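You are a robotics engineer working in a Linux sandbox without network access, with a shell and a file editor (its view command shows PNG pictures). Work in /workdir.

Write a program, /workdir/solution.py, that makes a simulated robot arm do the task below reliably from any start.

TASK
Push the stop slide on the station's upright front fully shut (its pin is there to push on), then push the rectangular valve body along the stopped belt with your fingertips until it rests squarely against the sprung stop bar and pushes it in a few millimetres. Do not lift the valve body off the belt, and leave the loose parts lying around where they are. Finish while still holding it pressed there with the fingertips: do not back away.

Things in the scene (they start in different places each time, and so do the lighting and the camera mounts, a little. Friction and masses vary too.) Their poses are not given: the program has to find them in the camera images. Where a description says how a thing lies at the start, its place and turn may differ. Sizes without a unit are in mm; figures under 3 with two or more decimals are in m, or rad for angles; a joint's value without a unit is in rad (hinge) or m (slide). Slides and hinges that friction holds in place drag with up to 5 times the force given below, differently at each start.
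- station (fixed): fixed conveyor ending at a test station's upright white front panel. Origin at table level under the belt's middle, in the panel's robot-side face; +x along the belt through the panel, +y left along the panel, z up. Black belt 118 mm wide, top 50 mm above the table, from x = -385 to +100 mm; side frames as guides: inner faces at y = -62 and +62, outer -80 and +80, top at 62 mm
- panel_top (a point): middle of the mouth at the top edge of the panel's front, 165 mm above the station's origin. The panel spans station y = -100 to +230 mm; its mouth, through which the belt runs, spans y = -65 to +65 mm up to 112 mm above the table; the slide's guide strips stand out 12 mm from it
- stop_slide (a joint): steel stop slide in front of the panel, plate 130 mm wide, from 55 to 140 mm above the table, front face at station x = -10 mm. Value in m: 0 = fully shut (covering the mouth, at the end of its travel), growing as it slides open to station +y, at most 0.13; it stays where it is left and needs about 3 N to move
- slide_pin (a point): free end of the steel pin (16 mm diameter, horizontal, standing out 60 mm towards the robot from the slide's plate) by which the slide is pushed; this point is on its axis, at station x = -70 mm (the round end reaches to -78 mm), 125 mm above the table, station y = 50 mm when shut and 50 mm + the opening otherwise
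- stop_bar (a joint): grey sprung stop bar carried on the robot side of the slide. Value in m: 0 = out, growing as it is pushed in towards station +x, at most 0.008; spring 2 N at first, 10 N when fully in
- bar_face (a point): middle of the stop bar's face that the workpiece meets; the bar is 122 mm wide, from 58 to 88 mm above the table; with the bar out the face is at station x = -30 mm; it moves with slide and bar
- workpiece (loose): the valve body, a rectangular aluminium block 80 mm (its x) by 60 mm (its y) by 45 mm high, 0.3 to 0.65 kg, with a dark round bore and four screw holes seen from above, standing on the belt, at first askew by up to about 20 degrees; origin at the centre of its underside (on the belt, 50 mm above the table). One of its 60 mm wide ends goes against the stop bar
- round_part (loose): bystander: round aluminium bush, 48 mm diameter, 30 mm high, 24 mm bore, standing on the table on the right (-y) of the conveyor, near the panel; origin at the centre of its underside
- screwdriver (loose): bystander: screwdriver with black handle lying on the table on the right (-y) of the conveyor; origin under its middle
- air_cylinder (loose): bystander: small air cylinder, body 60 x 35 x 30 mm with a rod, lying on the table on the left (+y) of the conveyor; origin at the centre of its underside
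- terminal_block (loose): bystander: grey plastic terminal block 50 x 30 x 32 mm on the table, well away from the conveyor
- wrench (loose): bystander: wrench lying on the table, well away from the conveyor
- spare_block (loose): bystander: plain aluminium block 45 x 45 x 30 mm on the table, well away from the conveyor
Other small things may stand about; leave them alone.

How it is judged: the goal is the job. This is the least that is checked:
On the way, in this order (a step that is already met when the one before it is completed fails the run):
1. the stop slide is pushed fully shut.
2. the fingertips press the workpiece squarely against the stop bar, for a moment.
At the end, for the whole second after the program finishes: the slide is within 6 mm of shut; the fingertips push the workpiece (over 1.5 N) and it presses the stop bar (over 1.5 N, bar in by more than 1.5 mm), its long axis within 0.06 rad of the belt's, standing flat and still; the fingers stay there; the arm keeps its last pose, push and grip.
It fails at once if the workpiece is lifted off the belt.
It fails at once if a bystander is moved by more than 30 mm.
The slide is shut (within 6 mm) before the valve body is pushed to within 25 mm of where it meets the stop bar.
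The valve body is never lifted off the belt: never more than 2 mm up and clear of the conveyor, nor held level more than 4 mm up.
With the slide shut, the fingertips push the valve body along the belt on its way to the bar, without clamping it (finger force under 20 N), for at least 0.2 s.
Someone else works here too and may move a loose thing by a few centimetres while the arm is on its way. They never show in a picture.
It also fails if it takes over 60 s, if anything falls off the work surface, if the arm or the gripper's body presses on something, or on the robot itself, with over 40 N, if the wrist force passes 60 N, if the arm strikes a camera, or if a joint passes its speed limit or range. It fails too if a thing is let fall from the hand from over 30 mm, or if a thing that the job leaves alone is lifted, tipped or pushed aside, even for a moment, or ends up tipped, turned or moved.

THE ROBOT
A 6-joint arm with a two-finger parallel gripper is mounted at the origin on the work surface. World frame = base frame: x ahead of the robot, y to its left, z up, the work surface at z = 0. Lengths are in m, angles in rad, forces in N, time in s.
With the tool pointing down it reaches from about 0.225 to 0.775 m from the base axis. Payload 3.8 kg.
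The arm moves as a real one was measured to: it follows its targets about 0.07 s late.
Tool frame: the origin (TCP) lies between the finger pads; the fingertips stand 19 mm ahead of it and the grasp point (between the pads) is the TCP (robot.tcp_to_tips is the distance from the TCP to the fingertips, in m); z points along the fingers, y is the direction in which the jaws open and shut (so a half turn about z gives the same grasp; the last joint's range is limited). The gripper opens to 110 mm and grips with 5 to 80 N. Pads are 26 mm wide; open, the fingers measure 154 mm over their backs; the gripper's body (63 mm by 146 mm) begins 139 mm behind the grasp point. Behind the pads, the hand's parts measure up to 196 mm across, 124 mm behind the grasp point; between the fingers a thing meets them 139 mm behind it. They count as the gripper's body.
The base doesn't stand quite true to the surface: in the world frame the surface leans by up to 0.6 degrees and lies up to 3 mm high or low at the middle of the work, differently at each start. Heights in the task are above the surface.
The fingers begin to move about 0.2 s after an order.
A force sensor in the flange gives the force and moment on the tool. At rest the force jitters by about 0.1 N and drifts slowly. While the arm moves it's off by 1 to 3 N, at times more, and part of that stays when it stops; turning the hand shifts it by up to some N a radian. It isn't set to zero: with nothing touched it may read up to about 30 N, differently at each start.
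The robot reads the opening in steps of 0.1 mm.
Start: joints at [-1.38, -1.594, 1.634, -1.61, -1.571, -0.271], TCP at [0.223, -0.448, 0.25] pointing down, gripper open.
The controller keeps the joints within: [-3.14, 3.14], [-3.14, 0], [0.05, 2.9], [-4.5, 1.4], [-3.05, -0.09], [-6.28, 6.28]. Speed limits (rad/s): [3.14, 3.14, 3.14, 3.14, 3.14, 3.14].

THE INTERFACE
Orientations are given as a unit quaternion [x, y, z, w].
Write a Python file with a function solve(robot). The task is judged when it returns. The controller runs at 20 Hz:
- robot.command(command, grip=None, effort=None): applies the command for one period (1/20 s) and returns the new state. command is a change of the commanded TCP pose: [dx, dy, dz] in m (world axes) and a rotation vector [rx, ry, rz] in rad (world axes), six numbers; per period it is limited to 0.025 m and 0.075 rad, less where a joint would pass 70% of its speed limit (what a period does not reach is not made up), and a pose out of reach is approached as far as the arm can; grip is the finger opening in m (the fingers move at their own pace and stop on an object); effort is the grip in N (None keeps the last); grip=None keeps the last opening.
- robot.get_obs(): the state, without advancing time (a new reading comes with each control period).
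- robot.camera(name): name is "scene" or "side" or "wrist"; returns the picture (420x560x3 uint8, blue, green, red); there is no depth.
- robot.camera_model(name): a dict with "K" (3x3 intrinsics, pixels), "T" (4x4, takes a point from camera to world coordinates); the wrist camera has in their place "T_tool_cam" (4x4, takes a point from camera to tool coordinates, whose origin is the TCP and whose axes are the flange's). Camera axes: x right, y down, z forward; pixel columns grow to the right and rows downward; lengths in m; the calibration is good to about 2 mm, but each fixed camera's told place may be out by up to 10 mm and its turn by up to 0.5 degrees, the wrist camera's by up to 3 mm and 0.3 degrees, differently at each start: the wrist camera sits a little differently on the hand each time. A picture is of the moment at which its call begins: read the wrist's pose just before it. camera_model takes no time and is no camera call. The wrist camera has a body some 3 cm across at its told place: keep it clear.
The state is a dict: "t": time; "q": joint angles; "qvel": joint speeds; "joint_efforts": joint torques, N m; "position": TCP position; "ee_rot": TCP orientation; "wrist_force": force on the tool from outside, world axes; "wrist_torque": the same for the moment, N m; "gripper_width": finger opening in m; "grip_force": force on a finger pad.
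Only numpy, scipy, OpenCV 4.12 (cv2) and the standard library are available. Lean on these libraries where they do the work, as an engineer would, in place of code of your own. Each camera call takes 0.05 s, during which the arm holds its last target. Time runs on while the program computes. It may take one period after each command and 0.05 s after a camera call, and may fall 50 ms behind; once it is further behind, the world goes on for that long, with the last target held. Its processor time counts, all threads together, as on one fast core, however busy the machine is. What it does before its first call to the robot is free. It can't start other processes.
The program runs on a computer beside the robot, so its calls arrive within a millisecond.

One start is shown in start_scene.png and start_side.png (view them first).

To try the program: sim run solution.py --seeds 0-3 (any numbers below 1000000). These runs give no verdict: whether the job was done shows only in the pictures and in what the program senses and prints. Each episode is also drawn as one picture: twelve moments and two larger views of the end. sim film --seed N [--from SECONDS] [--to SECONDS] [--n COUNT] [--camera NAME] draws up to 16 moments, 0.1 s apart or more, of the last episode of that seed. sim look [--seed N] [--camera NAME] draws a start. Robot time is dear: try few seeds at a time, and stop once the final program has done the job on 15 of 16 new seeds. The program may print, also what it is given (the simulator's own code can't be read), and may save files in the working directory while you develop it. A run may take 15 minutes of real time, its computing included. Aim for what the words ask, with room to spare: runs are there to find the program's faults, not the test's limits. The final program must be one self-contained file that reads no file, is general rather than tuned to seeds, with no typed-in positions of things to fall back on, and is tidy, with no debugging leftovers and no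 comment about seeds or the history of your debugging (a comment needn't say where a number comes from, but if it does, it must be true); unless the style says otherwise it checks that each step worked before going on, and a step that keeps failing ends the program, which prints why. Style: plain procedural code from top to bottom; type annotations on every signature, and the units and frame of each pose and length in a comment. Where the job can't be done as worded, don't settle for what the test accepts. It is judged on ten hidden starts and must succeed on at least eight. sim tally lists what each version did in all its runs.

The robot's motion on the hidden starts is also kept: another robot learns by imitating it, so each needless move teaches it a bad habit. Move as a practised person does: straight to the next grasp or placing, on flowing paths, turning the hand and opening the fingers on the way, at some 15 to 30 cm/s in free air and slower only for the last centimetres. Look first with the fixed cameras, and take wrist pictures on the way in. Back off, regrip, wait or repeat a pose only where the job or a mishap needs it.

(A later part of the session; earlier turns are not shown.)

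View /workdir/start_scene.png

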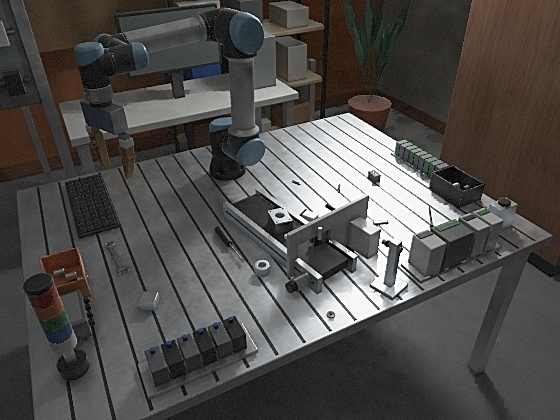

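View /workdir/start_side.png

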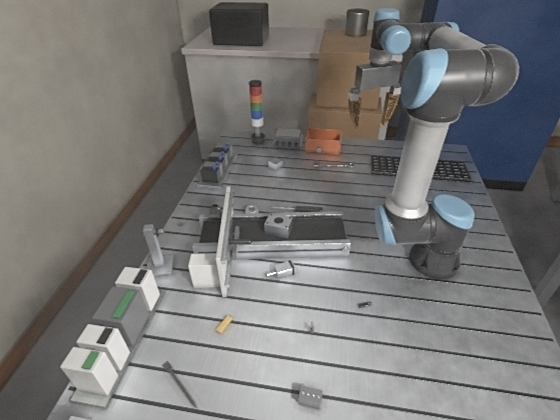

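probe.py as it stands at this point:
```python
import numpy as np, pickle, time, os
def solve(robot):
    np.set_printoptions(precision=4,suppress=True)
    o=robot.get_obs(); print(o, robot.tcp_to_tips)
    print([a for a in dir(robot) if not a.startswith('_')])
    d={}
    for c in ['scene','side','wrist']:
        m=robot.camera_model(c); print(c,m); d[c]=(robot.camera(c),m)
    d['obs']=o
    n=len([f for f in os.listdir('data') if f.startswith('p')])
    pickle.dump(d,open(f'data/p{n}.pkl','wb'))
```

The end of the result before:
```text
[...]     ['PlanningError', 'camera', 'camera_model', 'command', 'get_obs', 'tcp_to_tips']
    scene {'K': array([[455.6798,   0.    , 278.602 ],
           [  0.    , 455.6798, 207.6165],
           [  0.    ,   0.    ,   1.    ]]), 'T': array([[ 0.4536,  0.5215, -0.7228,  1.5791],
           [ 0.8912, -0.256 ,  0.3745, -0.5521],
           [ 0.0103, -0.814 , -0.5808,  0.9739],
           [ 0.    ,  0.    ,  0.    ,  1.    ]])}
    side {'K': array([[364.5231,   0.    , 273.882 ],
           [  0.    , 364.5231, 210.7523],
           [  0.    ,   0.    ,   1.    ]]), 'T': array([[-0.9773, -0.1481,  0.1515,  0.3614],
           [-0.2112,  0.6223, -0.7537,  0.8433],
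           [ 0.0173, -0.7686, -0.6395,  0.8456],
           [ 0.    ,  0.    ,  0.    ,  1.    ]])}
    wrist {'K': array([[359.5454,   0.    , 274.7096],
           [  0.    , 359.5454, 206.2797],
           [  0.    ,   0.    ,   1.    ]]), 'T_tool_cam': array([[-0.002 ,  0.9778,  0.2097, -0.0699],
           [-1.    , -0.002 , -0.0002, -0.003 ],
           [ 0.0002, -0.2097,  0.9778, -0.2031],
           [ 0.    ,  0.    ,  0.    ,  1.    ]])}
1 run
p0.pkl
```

```bash
cd /workdir; cat > probe.py <<'E'
import numpy as np, pickle, time, os
from scipy.spatial.transform import Rotation as R
def solve(robot):
    o=robot.get_obs()
    d={}
    for c in ['scene','side','wrist']:
        m=robot.camera_model(c); d[c]=(robot.camera(c),m)
    d['obs']=o; d['w']=[]
    p=o['position'].copy(); r=R.from_quat(o['ee_rot'])
    r0=R.from_matrix(np.array([[-1,0,0],[0,1,0],[0,0,-1.]]))
    for i,(p1,tilt,n) in enumerate([((0.42,-0.1,0.27),15,36),((0.50,0.03,0.25),12,16),((0.52,0.08,0.21),12,12)]):
        r1=R.from_euler('y',-tilt,degrees=True)*r0
        dp=np.array(p1)-p; dr=(r1*r.inv()).as_rotvec()
        s=np.linspace(0,1,n+1); s=s*s*(3-2*s)
        for k in np.diff(s): robot.command(np.r_[dp*k,dr*k],grip=0.0)
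        p=np.array(p1); r=r1
        for k in range(4): o=robot.command(np.zeros(6))
        d['w'].append((o,robot.camera('wrist')))
    d['end']=[robot.camera('scene'),robot.camera('side')]
    print(o)
    n=len([f for f in os.listdir('data') if f.startswith('p')])
    pickle.dump(d,open(f'data/p{n}.pkl','wb'))
E
rm data/p0.pkl; sim run probe.py --seeds 0-1; python3 -c "
import cv2,numpy as np,pickle
D=[pickle.load(open(f'data/p{i}.pkl','rb')) for i in range(2)]
cv2.imwrite('m.png',np.vstack([np.hstack([w[1] for w in d['w']]) for d in D]+[np.hstack(D[0]['end']+D[1]['end'][1:])]))
"
```

View /workdir/m.png

```text
seed 0: ran (5.5 s)
  peaks (forces smoothed over 0.04 s; joint_speed as a share of its limit): {'wrist_N': 1.84, 'joint_speed': 0.26}
  printed:
    {'t': 4.05, 'q': array([-0.120672, -1.667928,  1.877136, -1.987896, -1.545744, -0.1182  ]), 'qvel': array([ 2.08373615e-03,  3.43492191e-04, -5.14576088e-05, -1.24701757e-03,
           -1.76939519e-04, -2.33956735e-03]), 'joint_efforts': array([ -0.06343858, -19.97043752, -24.51191136,  -3.29560649,
             0.04731583,  -0.02678148]), 'position': array([0.5200033 , 0.08005805, 0.20996251]), 'ee_rot': array([-7.04321878e-05,  9.94525313e-01,  7.35669915e-06,  1.04495919e-01]), 'wrist_force': array([  3.48347808,  16.83005215, -32.75191683]), 'wrist_torque': array([0.88375797, 0.57645242, 0.1232592 ]), 'grip_force': 0.0, 'gripper_width': 0.00041999999999999996}
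seed 1: ran (5.5 s)
  peaks (forces smoothed over 0.04 s; joint_speed as a share of its limit): {'wrist_N': 1.86, 'joint_speed': 0.26}
  printed:
    {'t': 4.05, 'q': array([-0.120648, -1.667904,  1.877172, -1.987884, -1.545732, -0.118212]), 'qvel': array([-0.00375506, -0.00197278, -0.00114025,  0.0006845 , -0.00076462,
            0.00194657]), 'joint_efforts': array([-1.72605379e-02, -1.97317416e+01, -2.45994356e+01, -3.30175262e+00,
            9.52487754e-02,  3.17851285e-04]), 'position': array([0.51998599, 0.08007629, 0.20992875]), 'ee_rot': array([-8.85029777e-05,  9.94528971e-01,  1.82215017e-05,  1.04461080e-01]), 'wrist_force': array([  3.49592401, -13.64048631,  -6.97072288]), 'wrist_torque': array([-0.14378206,  0.41163847,  0.18075528]), 'grip_force': 0.0, 'gripper_width': 0.00041999999999999996}
seed 0 drawn, picture: /workdir/pics/film_3_0.png
seed 1 drawn, picture: /workdir/pics/film_3_1.png
2 run
```

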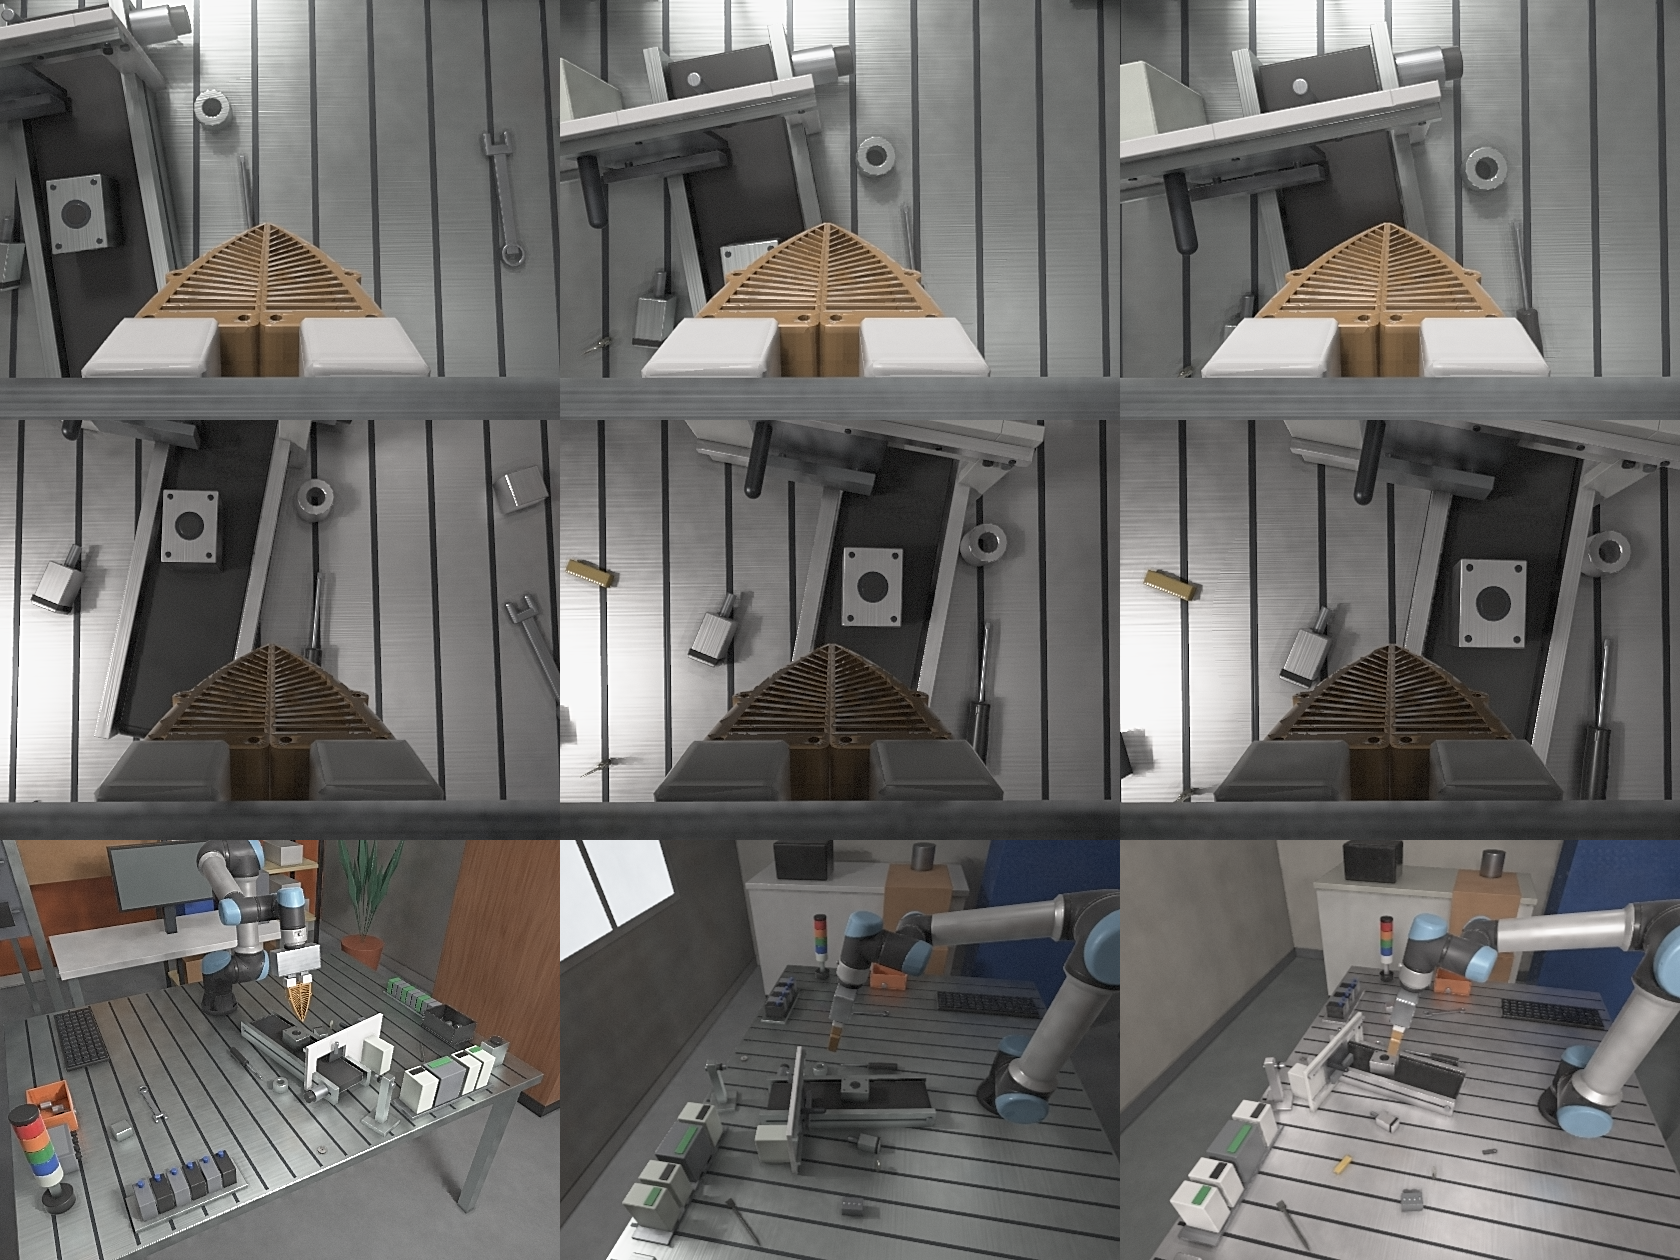

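```bash
cd /workdir; python3 -c "
import cv2,numpy as np,pickle
D=[pickle.load(open(f'data/p{i}.pkl','rb')) for i in range(2)]
g=lambda a:(255*(a/255.)**0.7).astype('uint8')
z=lambda a,s:cv2.resize(g(a),None,fx=s,fy=s,interpolation=cv2.INTER_CUBIC)
cv2.imwrite('m.png',np.vstack([z(D[0]['w'][2][1][:260],3),z(D[1]['w'][1][1][:240],3)]))
cv2.imwrite('m2.png',np.vstack([np.hstack([z(d['scene'][0][150:320,200:410],4),z(d['side'][0][160:330,160:370],4)]) for d in D]))
"
```

View /workdir/m.png

View /workdir/m2.png

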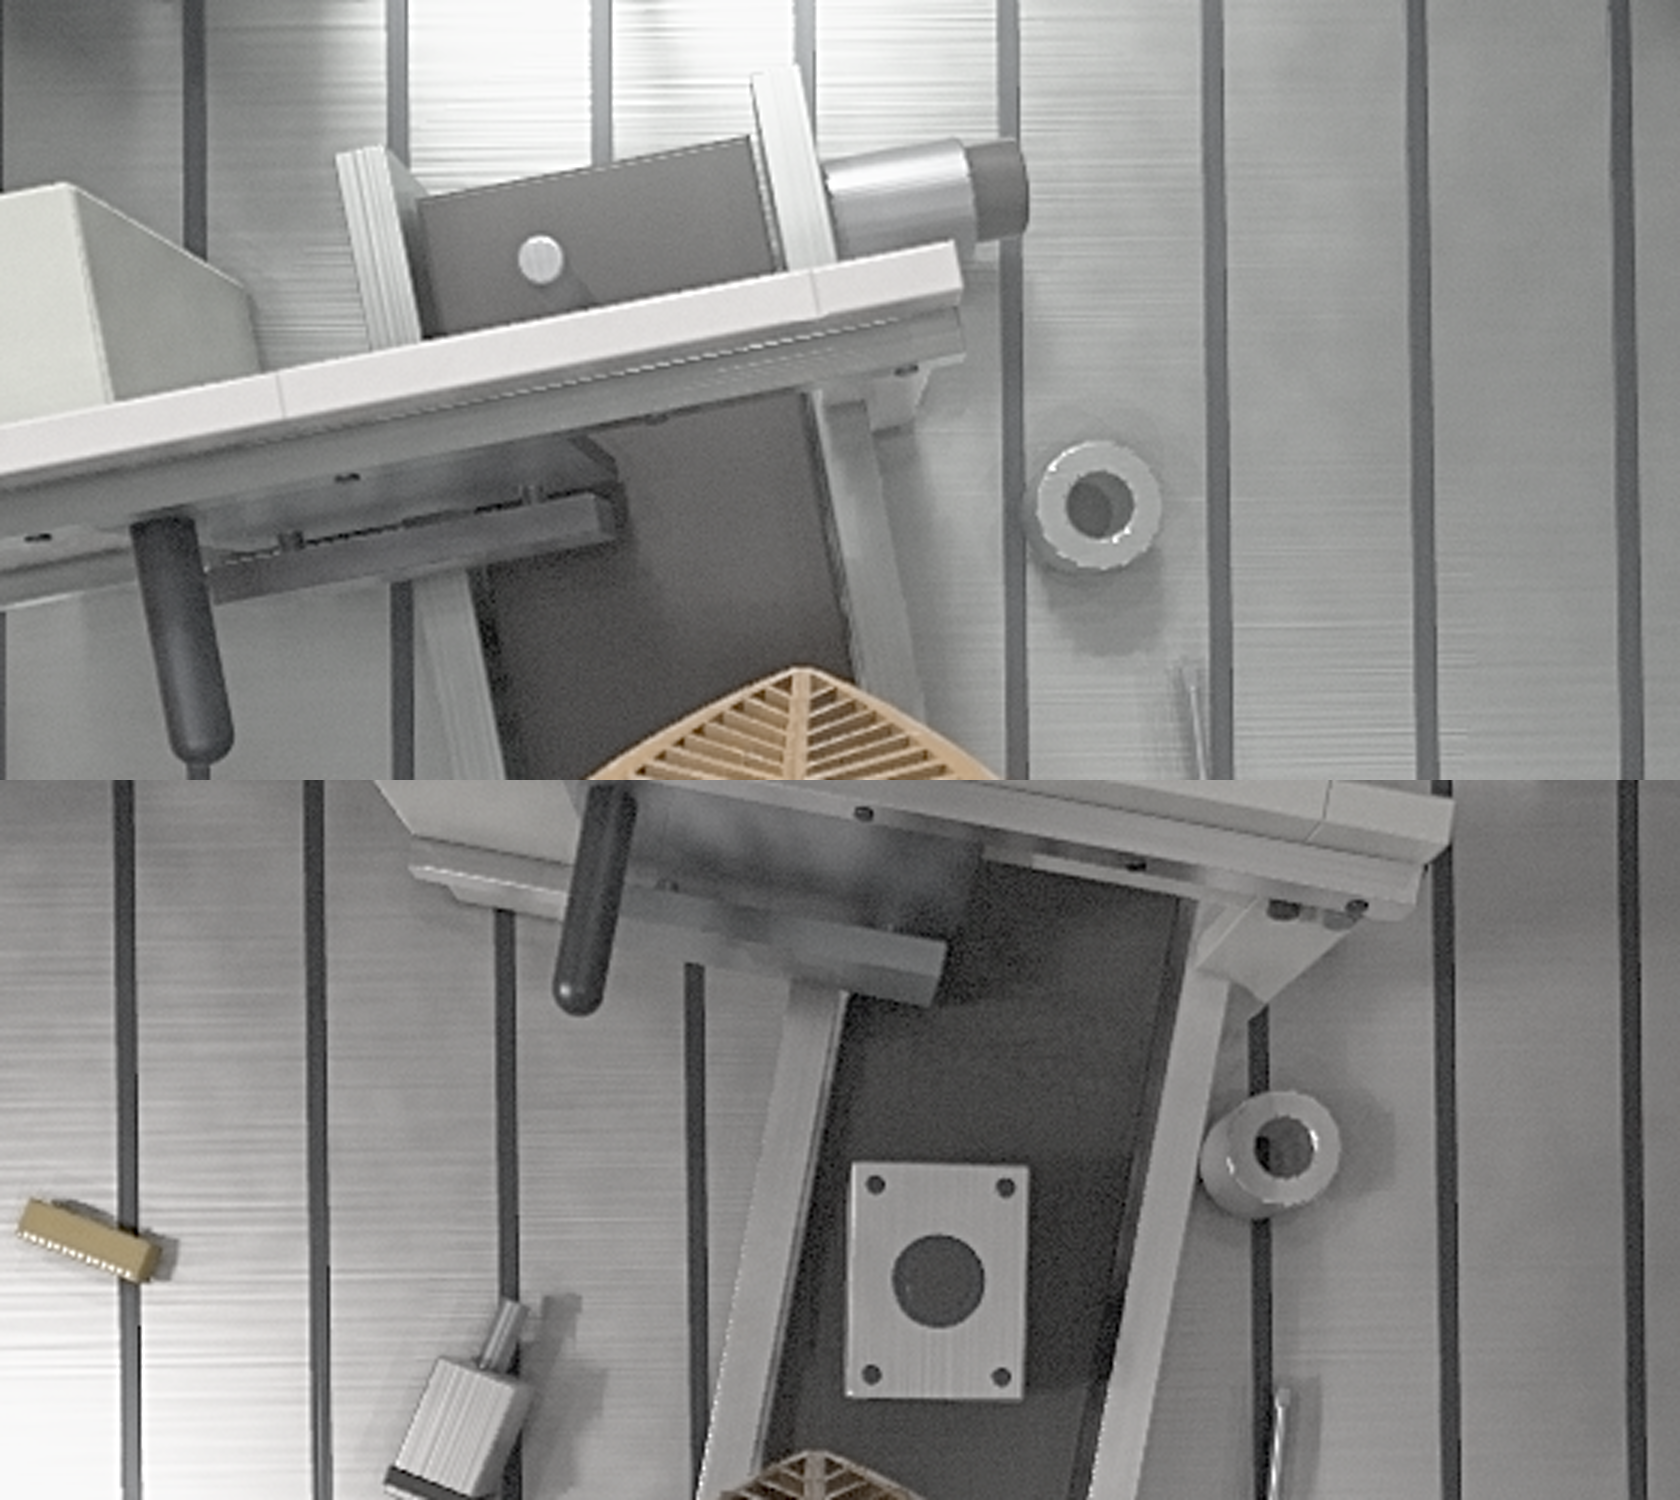

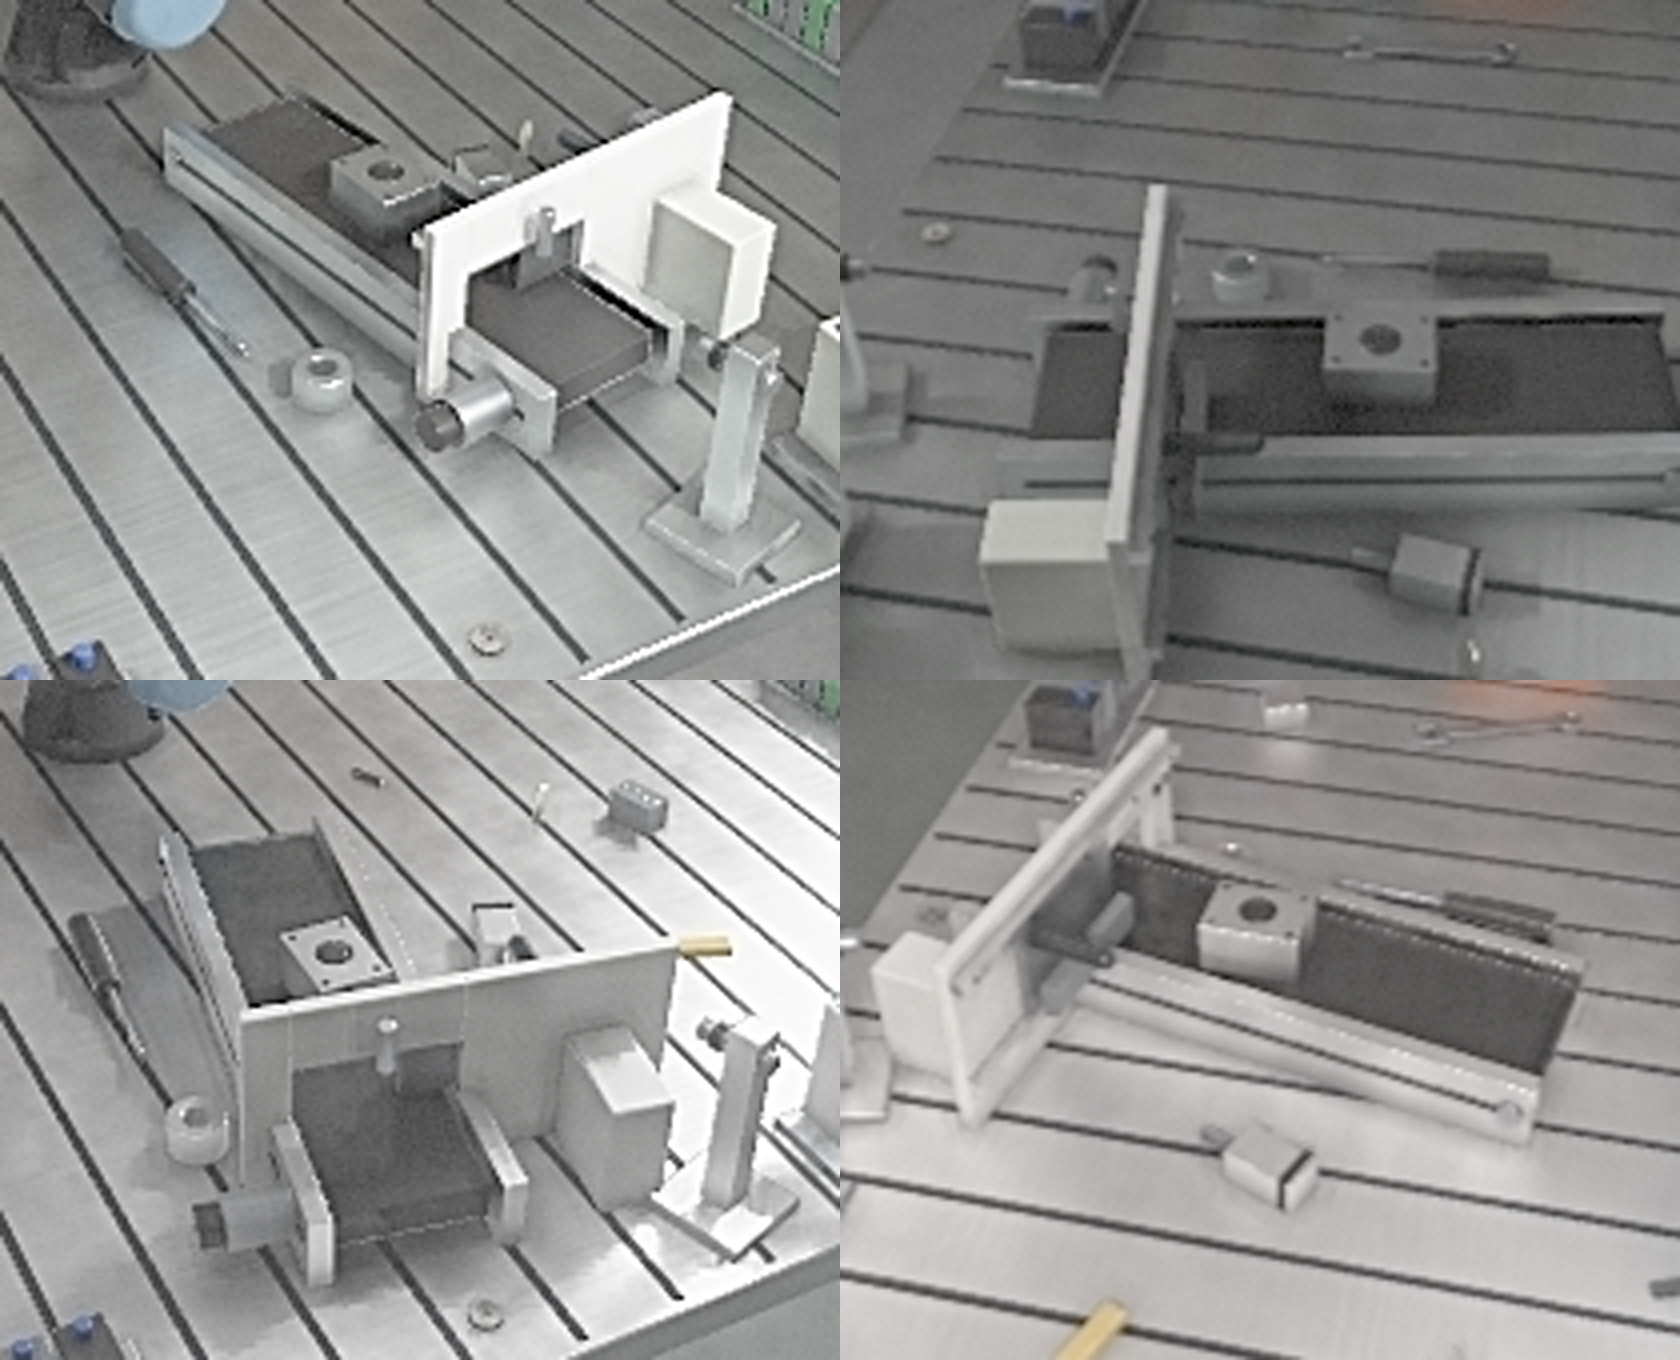

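```bash
cd /workdir; cat > probe0.py <<'E'
import pickle, hashlib
def solve(robot):
    d={c:(robot.camera(c),robot.camera_model(c)) for c in ['scene','side']}
    n=hashlib.md5(d['scene'][0].tobytes()).hexdigest()[:5]; print(n)
    pickle.dump(d,open(f'data/f{n}.pkl','wb'))
E
sim run probe0.py --seeds 2-7 | grep -v peaks | paste -s
cat > vis.py <<'E'
import numpy as np, cv2
from scipy.spatial.transform import Rotation as R
def wshot(d,i):
    o,img=d['w'][i]; m=d['wrist'][1]; T=np.eye(4); T[:3,:3]=R.from_quat(o['ee_rot']).as_matrix(); T[:3,3]=o['position']
    return img, m['K']@np.linalg.inv(T@m['T_tool_cam'])[:3]
def plan(img,P,pose,z,x0,x1,y0,y1,res):
    c,s=np.cos(pose[2]),np.sin(pose[2])
    F=np.array([[c,-s,pose[0]],[s,c,pose[1]],[0,0,z],[0,0,1]])
    A=np.array([[res,0,x0],[0,-res,y1],[0,0,1]])
    return cv2.warpPerspective(img,P@F@A,(round((x1-x0)/res),round((y1-y0)/res)),flags=cv2.INTER_CUBIC|cv2.WARP_INVERSE_MAP)
E
cat > t0.py <<'E'
from vis import *
import pickle
def back(P,uv,z):
    H=np.c_[P[:,0],P[:,1],P[:,2]*z+P[:,3]]; v=np.linalg.solve(H,[*uv,1]); return v[:2]/v[2]
f=lambda u,v:((u+.5)/3-.5,(v+.5)/3-.5)
d=pickle.load(open('data/p0.pkl','rb')); img,P=wshot(d,2)
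a=back(P,f(282,417),.165); b=back(P,f(818,316),.165); c=back(P,f(278,371),.165); e=back(P,f(961,288),.165)
print('mouth',np.linalg.norm(a-b),'thick',np.linalg.norm(a-c),np.linalg.norm(e-b),(a+b)/2,np.arctan2(*(a-b)[::-1])-np.pi/2, back(P,f(203,763),.125))
d=pickle.load(open('data/p1.pkl','rb')); img,P=wshot(d,1)
p=[back(P,f(u,v-780),.095) for u,v in [(875,1184),(1006,1187),(1001,1377),(871,1373),(892,1281),(985,1281),(851,1163),(1029,1165),(1024,1400)]]
n=lambda i,j:np.linalg.norm(p[i]-p[j])
print(n(0,1),n(1,2),n(4,5),n(6,7),n(7,8))
E
python3 t0.py
```

```text
seed 2: ran (1.4 s)	  printed:	    4749b	seed 3: ran (1.4 s)	  printed:	    0d276	seed 4: ran (1.4 s)	  printed:	    6868c	seed 5: ran (1.4 s)	  printed:	    e35bd	seed 6: ran (1.4 s)	  printed:	    152f6	seed 7: ran (1.4 s)	  printed:	    170f3	6 run
mouth 0.13047768182852162 thick 0.011039802325242308 0.03485461904157668 [0.60608655 0.14294281] 0.18834254634377778 [0.50560442 0.24889314]
0.04471304206961519 0.06485260903355487 0.03173974359198978 0.060740610922565275 0.08020344215332756
```

```bash
cd /workdir; cat > solution.py <<'E'
"""Shut the station's stop slide, then push the valve body against the sprung stop bar.

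Units are m, rad, N and s throughout. Frames:
  world    the robot's base frame
  station  origin on the table under the panel's front, x along the belt, y left, z up
A "place" is a frame lying on the table, [x, y, yaw] in the world frame.
A "pose" is the hand's [x, y, z, yaw, lean] in the world frame: x, y, z is the point midway
between the fingertips, yaw the heading of the hand's camera side, and lean how far the
fingers point ahead of straight down.
"""
from typing import Any, NamedTuple

import cv2
import numpy as np
from scipy.interpolate import CubicSpline
from scipy.spatial.transform import Rotation

PERIOD = 0.05             # s, control period

# The station, in m in the station frame.
BELT_Z = 0.050
BELT_START_X = -0.385
GUIDE_Y, GUIDE_Z = 0.062, 0.062
PANEL_THICKNESS, PANEL_Z = 0.012, 0.165
PIN_END_X, PIN_SHUT_Y, PIN_Z, PIN_RADIUS = -0.070, 0.050, 0.125, 0.008
SLIDE_TRAVEL = 0.130
BAR_X = -0.030

# The valve body, in m in its own frame (heights from the table).
BODY_HALF_LENGTH, BODY_HALF_WIDTH, BODY_TOP_Z = 0.040, 0.030, 0.095
BORE_RADIUS = 0.0155
HOLE_X, HOLE_Y, HOLE_RADIUS = 0.032, 0.022, 0.003


class StepFailed(Exception):
    """A step of the job could not be done; the message says why."""


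class Shot(NamedTuple):
    """A picture as log brightness, and its 3x4 projection from world (m) to pixels."""
    brightness: np.ndarray
    projection: np.ndarray


# ---------------------------------------------------------------- frames

def to_world(place: np.ndarray, local: Any) -> np.ndarray:
    """[x, y, yaw] (m, rad) from the frame `place` to the world frame."""
    c, s = np.cos(place[2]), np.sin(place[2])
    return place + [c * local[0] - s * local[1], s * local[0] + c * local[1], local[2]]


def to_local(place: np.ndarray, world: np.ndarray) -> np.ndarray:
    """[x, y, yaw] (m, rad) from the world frame to the frame `place`."""
    c, s = np.cos(place[2]), np.sin(place[2])
    dx, dy, turn = world - place
    return np.array([c * dx + s * dy, c * dy - s * dx, turn])


# ---------------------------------------------------------------- seeing
# A thing is found by matching its "marks": rows [x, y, z, nx, ny] of points on its
# edges (m, in its own frame) with the level direction towards the brighter side.

def line_marks(start: tuple, end: tuple, z: float, bright: tuple, count: int) -> np.ndarray:
    """Marks along a straight level edge from `start` to `end` ([x, y] in m) at height z."""
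    return np.c_[np.linspace(start, end, count), np.full(count, z), np.tile(bright, (count, 1))]


def disc_marks(x: float, y: float, z: float, radius: float, count: int,
               arc: tuple = (0.0, 2 * np.pi)) -> np.ndarray:
    """Marks round an arc (rad) of a dark level disc centred on x, y, z (m)."""
    angle = arc[0] + (np.arange(count) + 0.5) / count * (arc[1] - arc[0])
    outward = np.c_[np.cos(angle), np.sin(angle)]
    return np.c_[[x, y] + radius * outward, np.full(count, z), outward]


def station_marks() -> np.ndarray:
    """The guides against the black belt, the belt's near end and the panel's white top."""
    return np.vstack([
        line_marks((-0.37, GUIDE_Y), (-0.05, GUIDE_Y), GUIDE_Z, (0, 1), 18),
        line_marks((-0.37, -GUIDE_Y), (-0.05, -GUIDE_Y), GUIDE_Z, (0, -1), 18),
        line_marks((BELT_START_X, -0.04), (BELT_START_X, 0.04), BELT_Z, (-1, 0), 6),
        line_marks((0, -0.09), (0, 0.22), PANEL_Z, (1, 0), 12),
        line_marks((PANEL_THICKNESS, -0.09), (PANEL_THICKNESS, 0.22), PANEL_Z, (-1, 0), 12)])


def pin_marks() -> np.ndarray:
    """The dark pin's outline from above; the origin is under its free end."""
    return np.vstack([
        line_marks((0, PIN_RADIUS), (0.035, PIN_RADIUS), PIN_Z, (0, 1), 10),
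        line_marks((0, -PIN_RADIUS), (0.035, -PIN_RADIUS), PIN_Z, (0, -1), 10),
        disc_marks(0, 0, PIN_Z, PIN_RADIUS, 10, (np.pi / 2, 3 * np.pi / 2))])


def body_marks() -> np.ndarray:
    """The valve body's top: outline, bore and screw holes."""
    a, b, z = BODY_HALF_LENGTH, BODY_HALF_WIDTH, BODY_TOP_Z
    marks = [disc_marks(0, 0, z, BORE_RADIUS, 20)]
    for side in (-1, 1):
        marks += [line_marks((-0.9 * a, side * b), (0.9 * a, side * b), z, (0, -side), 8),
                  line_marks((side * a, -0.9 * b), (side * a, 0.9 * b), z, (-side, 0), 6),
                  disc_marks(HOLE_X, side * HOLE_Y, z, HOLE_RADIUS, 4),
                  disc_marks(-HOLE_X, side * HOLE_Y, z, HOLE_RADIUS, 4)]
    return np.vstack(marks)


def make_shot(image: np.ndarray, intrinsics: np.ndarray, camera_to_world: np.ndarray) -> Shot:
    """A Shot from a colour picture and its camera's 3x3 intrinsics and 4x4 pose (m)."""
    grey = cv2.cvtColor(image, cv2.COLOR_BGR2GRAY).astype(np.float32)
    return Shot(np.log(cv2.GaussianBlur(grey, (0, 0), 0.8) + 8),
                intrinsics @ np.linalg.inv(camera_to_world)[:3])


def match(shot: Shot, marks: np.ndarray, places: np.ndarray, gap: float) -> np.ndarray:
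    """How well the marks fit at each of `places`, from -1 to 1, looking `gap` m to both sides."""
    step = gap * np.c_[marks[:, 3:], np.zeros(len(marks))]
    points = np.vstack([marks[:, :3] + step, marks[:, :3] - step])
    points = np.c_[points, np.ones(len(points))].T.astype(np.float32)
    px, py, pz, shift = shot.projection.T[:, :, None]
    x, y, yaw = places.T
    c, s = np.cos(yaw), np.sin(yaw)
    columns = np.broadcast_arrays(px * c + py * s, py * c - px * s, pz, px * x + py * y + shift)
    u, v, w = np.stack(columns, axis=-1).astype(np.float32) @ points
    seen = cv2.remap(shot.brightness, u / w, v / w, cv2.INTER_LINEAR, borderValue=np.nan)
    contrast = cv2.patchNaNs(seen[:, :len(marks)] - seen[:, len(marks):], 0)
    return (contrast / (np.abs(contrast) + 0.25)).mean(axis=1)


def locate(shots: list[Shot], marks: np.ndarray, guess: np.ndarray, span: tuple,
           step: tuple, finest: float) -> tuple[np.ndarray, float]:
    """The best-fitting place and its score, searched coarse to fine.

    `span` and `step` give the first grid, [x, y, yaw] to either side of the place `guess`
    along its own axes; the grid is halved round the best fit until finer than `finest` m.
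    """
    span, step = np.array(span), np.array(step)
    narrowest_gap = 4 * finest
    while True:
        axes = [d * np.arange(-n, n + 1) for d, n in zip(step, np.round(span / step))]
        grid = np.stack(np.meshgrid(*axes), axis=-1).reshape(-1, 3)
        places = guess + Rotation.from_euler("z", guess[2]).apply(grid)
        gap = max(0.7 * step[1], narrowest_gap)
        batches = np.array_split(places, len(places) // 1000 + 1)
        scores = np.mean([np.concatenate([match(shot, marks, batch, gap) for batch in batches])
                          for shot in shots], axis=0)
        guess = places[scores.argmax()]
        if step[1] <= finest:
            return guess, float(scores.max())
        span, step = np.minimum(span, 1.5 * step), step / 2
E
cat > t1.py <<'E'
import pickle,glob,time
from solution import *
from vis import wshot
np.set_printoptions(precision=4,suppress=True)
def draw(img,P,marks,pl,col,s):
    for m in marks:
        w=to_world(pl,[m[0],m[1],0]); u=P@[w[0],w[1],m[2],1]; u=(u[:2]/u[2]+.5)*s-.5
        cv2.circle(img,tuple(np.round(u).astype(int)),1,col,-1)
out=[]
for f in sorted(glob.glob('data/[fp]*.pkl')):
    d=pickle.load(open(f,'rb'))
    t=time.process_time()
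    sh=[make_shot(d[c][0],d[c][1]['K'],d[c][1]['T']) for c in ['scene','side']]
    st,sc=locate(sh,station_marks(),np.array([.6,0,0]),(.2,.3,.7),(.014,.014,.07),.001)
    t1=time.process_time()
    b,bs=locate(sh[1:],body_marks(),to_world(st,[-.2,0,0]),(.13,.04,.5),(.005,.005,.12),.0007)
    t2=time.process_time()
    print(f,st,round(sc,2),to_local(st,b),round(bs,2),round(t1-t,3),round(t2-t1,3))
    for c,s in zip(['scene','side'],sh):
        im=cv2.resize(d[c][0],None,fx=2,fy=2); draw(im,s.projection,station_marks(),st,(0,0,255),2); draw(im,s.projection,body_marks(),b,(0,255,0),2)
        out.append(im[300:640,380:800] if c=='scene' else im[320:660,340:760])
    for i in range(len(d.get('w',[]))):
        img,P=wshot(d,i); s=Shot(make_shot(img,np.eye(3),np.eye(4)).brightness,P)
        t=time.process_time()
        s2,sc=locate([s],station_marks(),st,(.025,.025,.05),(.005,.005,.025),.0003)
        p,ps=locate([s],pin_marks(),to_world(s2,[-.07,.115,0]),(.008,.075,0),(.003,.003,1),.0003)
        t1=time.process_time()
        b2,bs=locate([s],body_marks(),b,(.06,.04,.5),(.005,.005,.12),.0003)
        print('   ',s2,round(sc,2),to_local(s2,p),round(ps,2),to_local(s2,b2),round(bs,2),round(t1-t,3),round(time.process_time()-t1,3))
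cv2.imwrite('m.png',np.vstack([np.hstack(out[i:i+4]) for i in range(0,16,4)]))
E
OMP_NUM_THREADS=1 OPENBLAS_NUM_THREADS=1 python3 t1.py
```

View /workdir/m.png

```text
data/f0d276.pkl [ 0.679  -0.1282  0.0263] 0.52 [-0.173   0.0002 -0.24  ] 0.28 0.089 0.013
data/f152f6.pkl [ 0.6597 -0.0816 -0.0525] 0.52 [-0.1266 -0.0028  0.075 ] 0.33 0.078 0.014
data/f170f3.pkl [ 0.7009  0.0573 -0.1269] 0.37 [-0.1614  0.0053  0.255 ] 0.45 0.079 0.012
data/f4749b.pkl [ 0.6454 -0.0215 -0.1444] 0.35 [-0.1468 -0.0004  0.285 ] 0.26 0.076 0.013
data/f6868c.pkl [ 0.6921  0.0017 -0.1575] 0.37 [-0.1232 -0.003  -0.24  ] 0.41 0.073 0.012
data/fe35bd.pkl [ 0.7048  0.0381 -0.0831] 0.48 [-0.1708  0.0016 -0.315 ] 0.45 0.076 0.013
data/p0.pkl [0.6099 0.1371 0.1794] 0.46 [-0.1637  0.0012 -0.06  ] 0.41 0.075 0.013
    [0.6039 0.1436 0.1888] 0.42 [-0.0794  0.0394  0.    ] 0.08 [-0.1607 -0.0013 -0.0619] 0.73 0.004 0.008
    [0.605  0.1424 0.1848] 0.31 [-0.0717  0.1227  0.    ] 0.53 [-0.1597 -0.0045  0.0095] 0.32 0.004 0.007
    [0.606  0.1409 0.1888] 0.25 [-0.0709  0.124   0.    ] 0.68 [-0.1938  0.02   -0.1894] 0.22 0.004 0.008
data/p1.pkl [ 0.6755 -0.0314 -0.1838] 0.39 [-0.1161  0.0092  0.15  ] 0.38 0.073 0.012
    [ 0.7001 -0.0425 -0.1791] 0.42 [-0.0739  0.1401  0.    ] 0.33 [-0.1385  0.0093  0.1566] 0.77 0.004 0.007
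    [ 0.6789 -0.0409 -0.1783] 0.3 [-0.0526  0.1388  0.    ] 0.68 [-0.1162  0.0093  0.1595] 0.77 0.004 0.006
    [ 0.6938 -0.0469 -0.19  ] 0.27 [-0.0668  0.1407  0.    ] 0.76 [-0.1312  0.0098  0.175 ] 0.78 0.004 0.006
```

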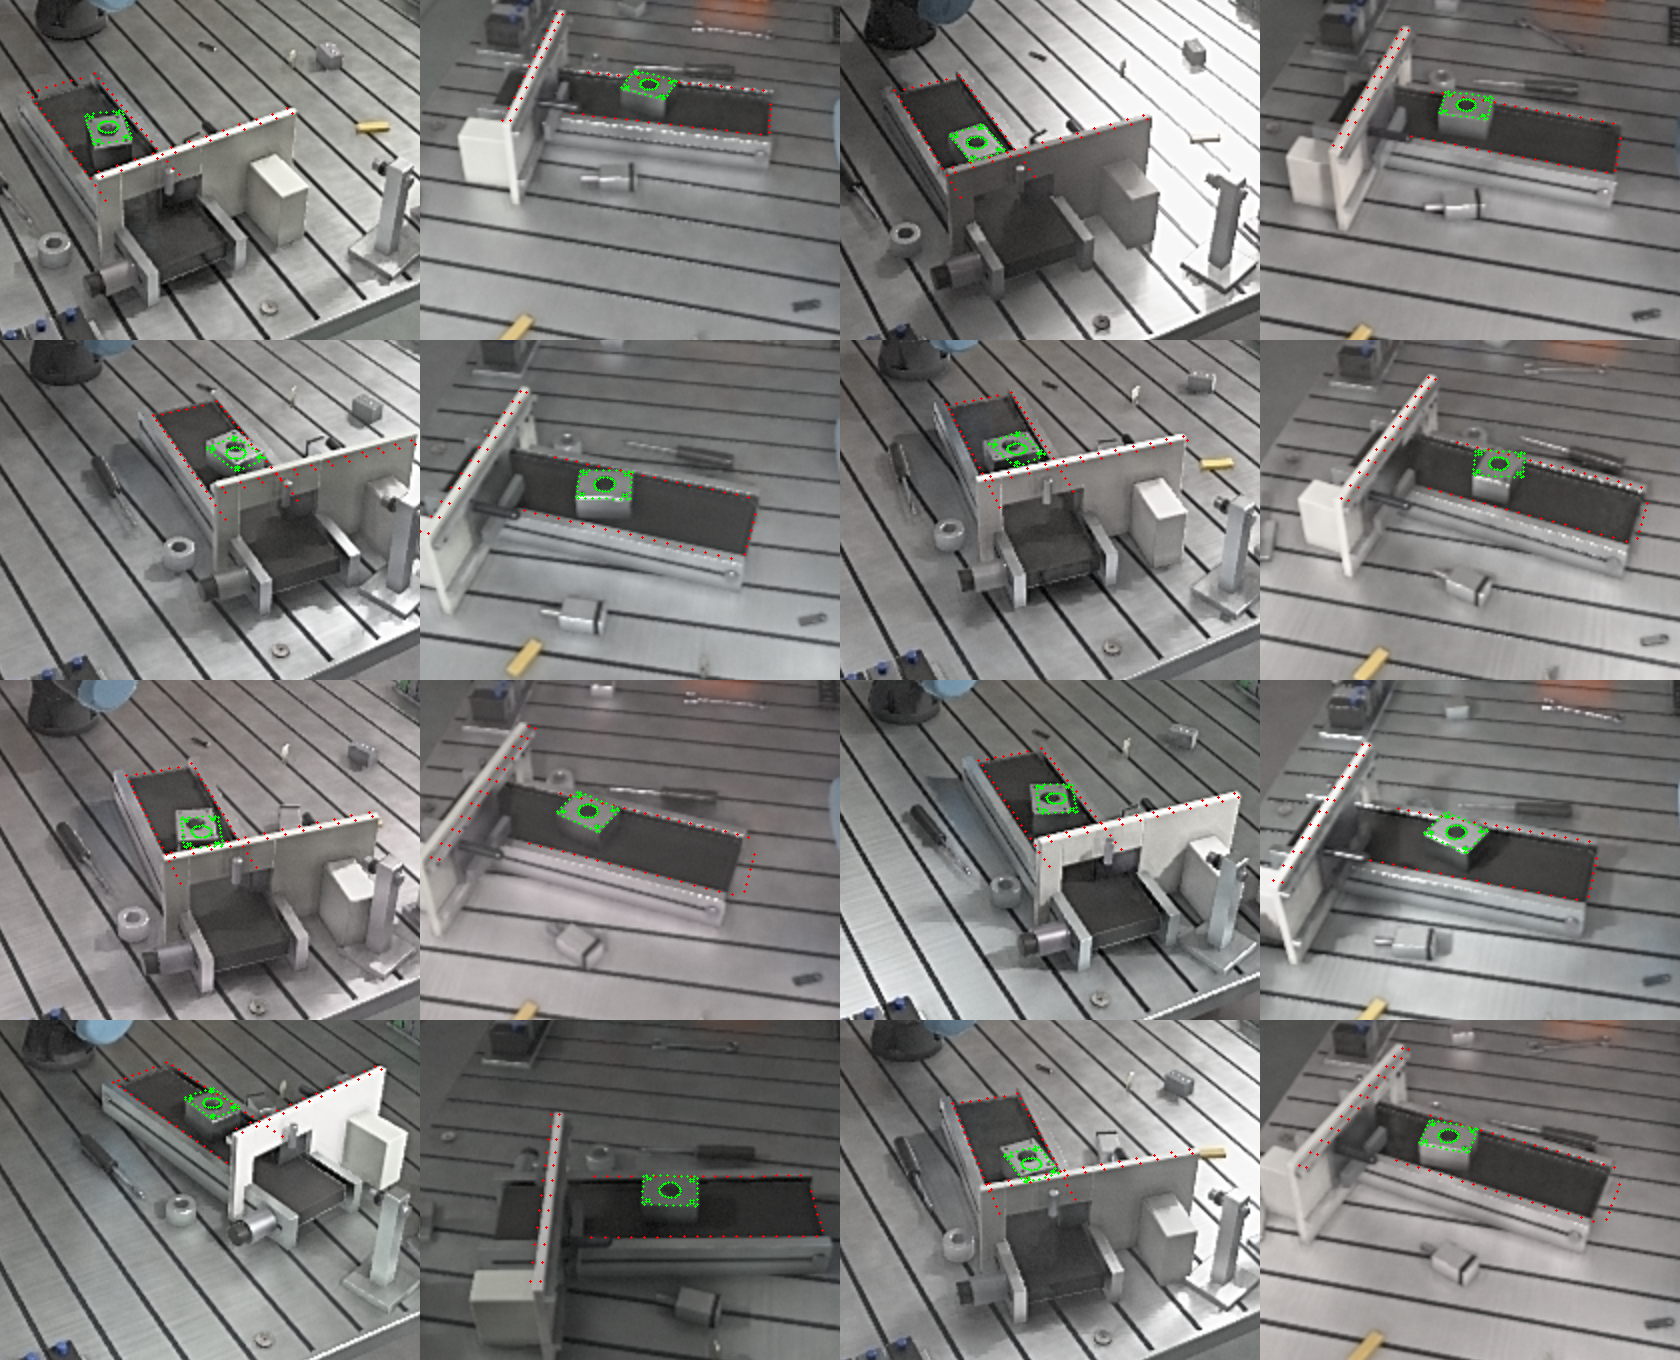

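```bash
cd /workdir; cp solution.py part1.py; cat > part2.py <<'E'


# ---------------------------------------------------------------- moving
LEAN = 0.21
PIN_TIP_Z = 0.108
PUSH_TIP_Z = 0.072
HOVER_Z = 0.120
FINGER_HALF_WIDTH = 0.013
PUSH_OPENING = 0.036
from dataclasses import dataclass

@dataclass
class Arm:
    robot: Any
    sent: np.ndarray
    pose: np.ndarray
    velocity: np.ndarray
    opening: float


def tool_frame(pose, tcp_to_tips):
    turn = Rotation.from_euler("ZY", [pose[3], np.pi - pose[4]])
    return pose[:3] - turn.apply([0, 0, tcp_to_tips]), turn


def measured_pose(robot):
    state = robot.get_obs()
    axes = Rotation.from_quat(state["ee_rot"]).as_matrix()
    tips = state["position"] + robot.tcp_to_tips * axes[:, 2]
    return np.r_[tips, np.arctan2(-axes[0, 1], axes[1, 1]), np.arctan2(-axes[2, 0], -axes[2, 2])]


def pose_in(place, x, y, z, yaw=0.0):
    wx, wy, wyaw = to_world(place, [x, y, yaw])
    return np.array([wx, wy, z, wyaw, LEAN])


def along(place, vx, vy, vz=0.0):
    return np.r_[Rotation.from_euler("z", place[2]).apply([vx, vy, vz]), 0, 0]


def send(arm, pose):
    old_position, old_turn = tool_frame(arm.sent, arm.robot.tcp_to_tips)
    position, turn = tool_frame(pose, arm.robot.tcp_to_tips)
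    state = arm.robot.command(np.r_[position - old_position, (turn * old_turn.inv()).as_rotvec()],
                              grip=arm.opening, effort=40.0)
    arm.sent = arm.pose = pose
    return state["wrist_force"]


def glide(arm, poses, speeds, end_velocity, limit=12.0):
    knots = np.vstack([arm.pose, *poses])
    legs = np.linalg.norm(np.diff(knots[:, :3], axis=0), axis=1) / speeds
    times = np.r_[0, np.cumsum(np.maximum(np.round(legs / PERIOD), 2))] * PERIOD
    path = CubicSpline(times, knots, bc_type=((1, arm.velocity), (1, end_velocity)))
    start = arm.robot.get_obs()["wrist_force"]
    for t in np.arange(PERIOD, times[-1] + PERIOD / 2, PERIOD):
        if np.linalg.norm(send(arm, path(t)) - start) > limit:
            raise StepFailed("the hand met something")
    arm.velocity = end_velocity


def wrist_shot(arm):
    send(arm, arm.pose + 1.5 * PERIOD * arm.velocity)
    state = arm.robot.get_obs()
    image = arm.robot.camera("wrist")
    arm.pose = arm.pose + 0.5 * PERIOD * arm.velocity
    model = arm.robot.camera_model("wrist")
    tool = np.eye(4)
    tool[:3, :3], tool[:3, 3] = Rotation.from_quat(state["ee_rot"]).as_matrix(), state["position"]
    return make_shot(image, model["K"], tool @ model["T_tool_cam"])


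def solve(robot):
    np.set_printoptions(precision=4, suppress=True)
    start = measured_pose(robot)
    arm = Arm(robot, start, start, np.zeros(5), 0.0)
    shots = [make_shot(robot.camera(n), robot.camera_model(n)["K"], robot.camera_model(n)["T"]) for n in ("scene", "side")]
    st, sc = locate(shots, station_marks(), np.array([.6, 0, 0]), (.2, .3, .7), (.014, .014, .07), .002)
    st, sc = locate(shots[1:], station_marks(), st, (.025, .025, .04), (.005, .005, .02), .001)
    b, bs = locate(shots[1:], body_marks(), to_world(st, [-.2, 0, 0]), (.13, .04, .5), (.005, .005, .12), .0007)
    bl = to_local(st, b); print("fixed", st, sc, bl, bs)
    glide(arm, [pose_in(st, -0.125, 0.0, 0.21)], [0.24], along(st, 0.06, 0.19, -0.04))
    shot = wrist_shot(arm)
    st, sc = locate([shot], station_marks(), st, (.03, .03, .05), (.004, .004, .02), .0003)
    p, ps = locate([shot], pin_marks(), to_world(st, [-.07, .115, 0]), (.012, .075, 0), (.003, .003, 1), .0003)
    pl = to_local(st, p); print("wrist", st, sc, pl, ps)
    y = pl[1]; x = pl[0] + 0.02
    glide(arm, [pose_in(st, x - 0.005, y + 0.025, 0.165), pose_in(st, x, y + 0.045, 0.122), pose_in(st, x, y + 0.028, PIN_TIP_Z)], [0.18, 0.13, 0.08], along(st, 0, -0.06))
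    robot.mark("push")
    glide(arm, [pose_in(st, x, PIN_SHUT_Y + 0.032, PIN_TIP_Z)], [0.06], along(st, 0, -0.012), 30)
    f0 = robot.get_obs()["wrist_force"]; robot.mark("creep")
    for i in range(50):
        f = send(arm, arm.pose + PERIOD * arm.velocity)
        if (f - f0) @ along(st, 0, 1)[:3] > 8: break
    arm.velocity = np.zeros(5)
    y = to_local(st, measured_pose(robot)[[0, 1, 3]])[1]; print("stop at", y); robot.mark("stop")
    glide(arm, [pose_in(st, -0.105, y + 0.006, 0.122)], [0.11], along(st, -0.17, -0.04, 0.01), 40)
    arm.opening = PUSH_OPENING
    b = to_world(st, bl)
    glide(arm, [pose_in(b, -0.075, 0, HOVER_Z)], [0.15], along(b, -0.03, 0, -0.06))
    shot = wrist_shot(arm)
    b, bs = locate([shot], body_marks(), b, (.06, .04, .5), (.005, .005, .12), .0003); print("hover", to_local(st, b), bs)
    glide(arm, [pose_in(b, -0.068, 0, PUSH_TIP_Z + 0.002)], [0.09], along(b, 0.04, 0, -0.015))
    shot = wrist_shot(arm)
    b, bs = locate([shot], body_marks(), b, (.06, .04, .5), (.005, .005, .12), .0003); bl = to_local(st, b); print("low", bl, bs)
    robot.mark("body")
    end = to_world(st, [-0.080, bl[1], 0])
    mid = to_world(st, [0.5 * (bl[0] - 0.08), bl[1], 0.4 * bl[2]])
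    glide(arm, [pose_in(b, -0.053, 0, PUSH_TIP_Z), pose_in(mid, -0.053, 0, PUSH_TIP_Z), pose_in(end, -0.053, 0, PUSH_TIP_Z)], [0.04, 0.06, 0.045], along(st, 0.012, 0))
    shot = wrist_shot(arm)
    b, bs = locate([shot], body_marks(), end, (.02, .02, .3), (.004, .004, .1), .0003); print("near", to_local(st, b), bs)
    f0 = robot.get_obs()["wrist_force"]; robot.mark("bar")
    for i in range(50):
        f = send(arm, arm.pose + PERIOD * arm.velocity)
        if (f - f0) @ along(st, -1, 0)[:3] > 6: break
    arm.velocity = np.zeros(5); robot.mark("end")
    for i in range(6): send(arm, arm.pose)
    shot = wrist_shot(arm)
    b, bs = locate([shot], body_marks(), b, (.02, .02, .3), (.004, .004, .1), .0003); print("end", to_local(st, b), bs, to_local(b, measured_pose(robot)[[0, 1, 3]]))
    robot.mark(st)
E
cat > wrap.py <<'E'

_solve = solve
def solve(robot):
    import pickle, hashlib
    class P:
        tcp_to_tips = robot.tcp_to_tips
        log=[]; pics=[]; marks=[]
        def command(s,*a,**k):
            o=robot.command(*a,**k); s.log.append(o); return o
        def get_obs(s): return robot.get_obs()
        def camera_model(s,n): return robot.camera_model(n)
        def camera(s,n):
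            o=robot.get_obs(); im=robot.camera(n); s.pics.append((n,o,im,robot.camera_model(n))); return im
        def mark(s,m): s.marks.append((len(s.log),m))
    p=P()
    try: _solve(p)
    finally:
        n=hashlib.md5(p.pics[0][2].tobytes()).hexdigest()[:5]; print('log',n)
        pickle.dump((p.log,p.pics,p.marks),open(f'data/r{n}.pkl','wb'))
E
cat part1.py part2.py wrap.py > dev.py; sim run dev.py --seeds 2-3
```

```text
seed 2: ran (15.71 s, 0.06 s of it while the program computed)
  peaks (forces smoothed over 0.04 s; joint_speed as a share of its limit): {'wrist_N': 20.88, 'joint_speed': 0.29}
  printed:
    fixed [ 0.6499 -0.0209 -0.1675] 0.5887789130210876 [-0.1505 -0.0051  0.315 ] 0.25938552618026733
    wrist [ 0.6379 -0.0348 -0.155 ] 0.3613050878047943 [-0.0694  0.1675  0.    ] 0.7955694794654846
    stop at 0.06790362802383514
    hover [-0.1533 -0.002   0.405 ] 0.38311687111854553
    low [-0.1524 -0.002   0.4087] 0.38672447204589844
    near [-0.0925  0.0072  0.    ] 0.4369717240333557
    end [-0.0732 -0.0028  0.075 ] 0.21625027060508728 [-0.0286  0.0029 -0.075 ]
    log 4749b
seed 3: ran (13.51 s, 0.06 s of it while the program computed)
  peaks (forces smoothed over 0.04 s; joint_speed as a share of its limit): {'wrist_N': 21.12, 'joint_speed': 0.19}
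  printed:
    fixed [ 0.6778 -0.1235  0.03  ] 0.5787378549575806 [-0.1718 -0.0046 -0.24  ] 0.28387337923049927
    wrist [ 0.6745 -0.1206  0.045 ] 0.3343847692012787 [-0.0693  0.1208  0.    ] 0.7840970158576965
    stop at 0.0671084270560965
    hover [-0.1695 -0.0008 -0.2363] 0.7831565737724304
    low [-0.1694 -0.0011 -0.24  ] 0.778579831123352
    near [-0.0813 -0.0016  0.    ] 0.7905375361442566
    end [-0.066  -0.0014  0.    ] 0.7475072145462036 [-0.0513  0.0002 -0.0002]
    log 0d276
seed 2 drawn, picture: /workdir/pics/film_11_2.png
seed 3 drawn, picture: /workdir/pics/film_11_3.png
2 run
```

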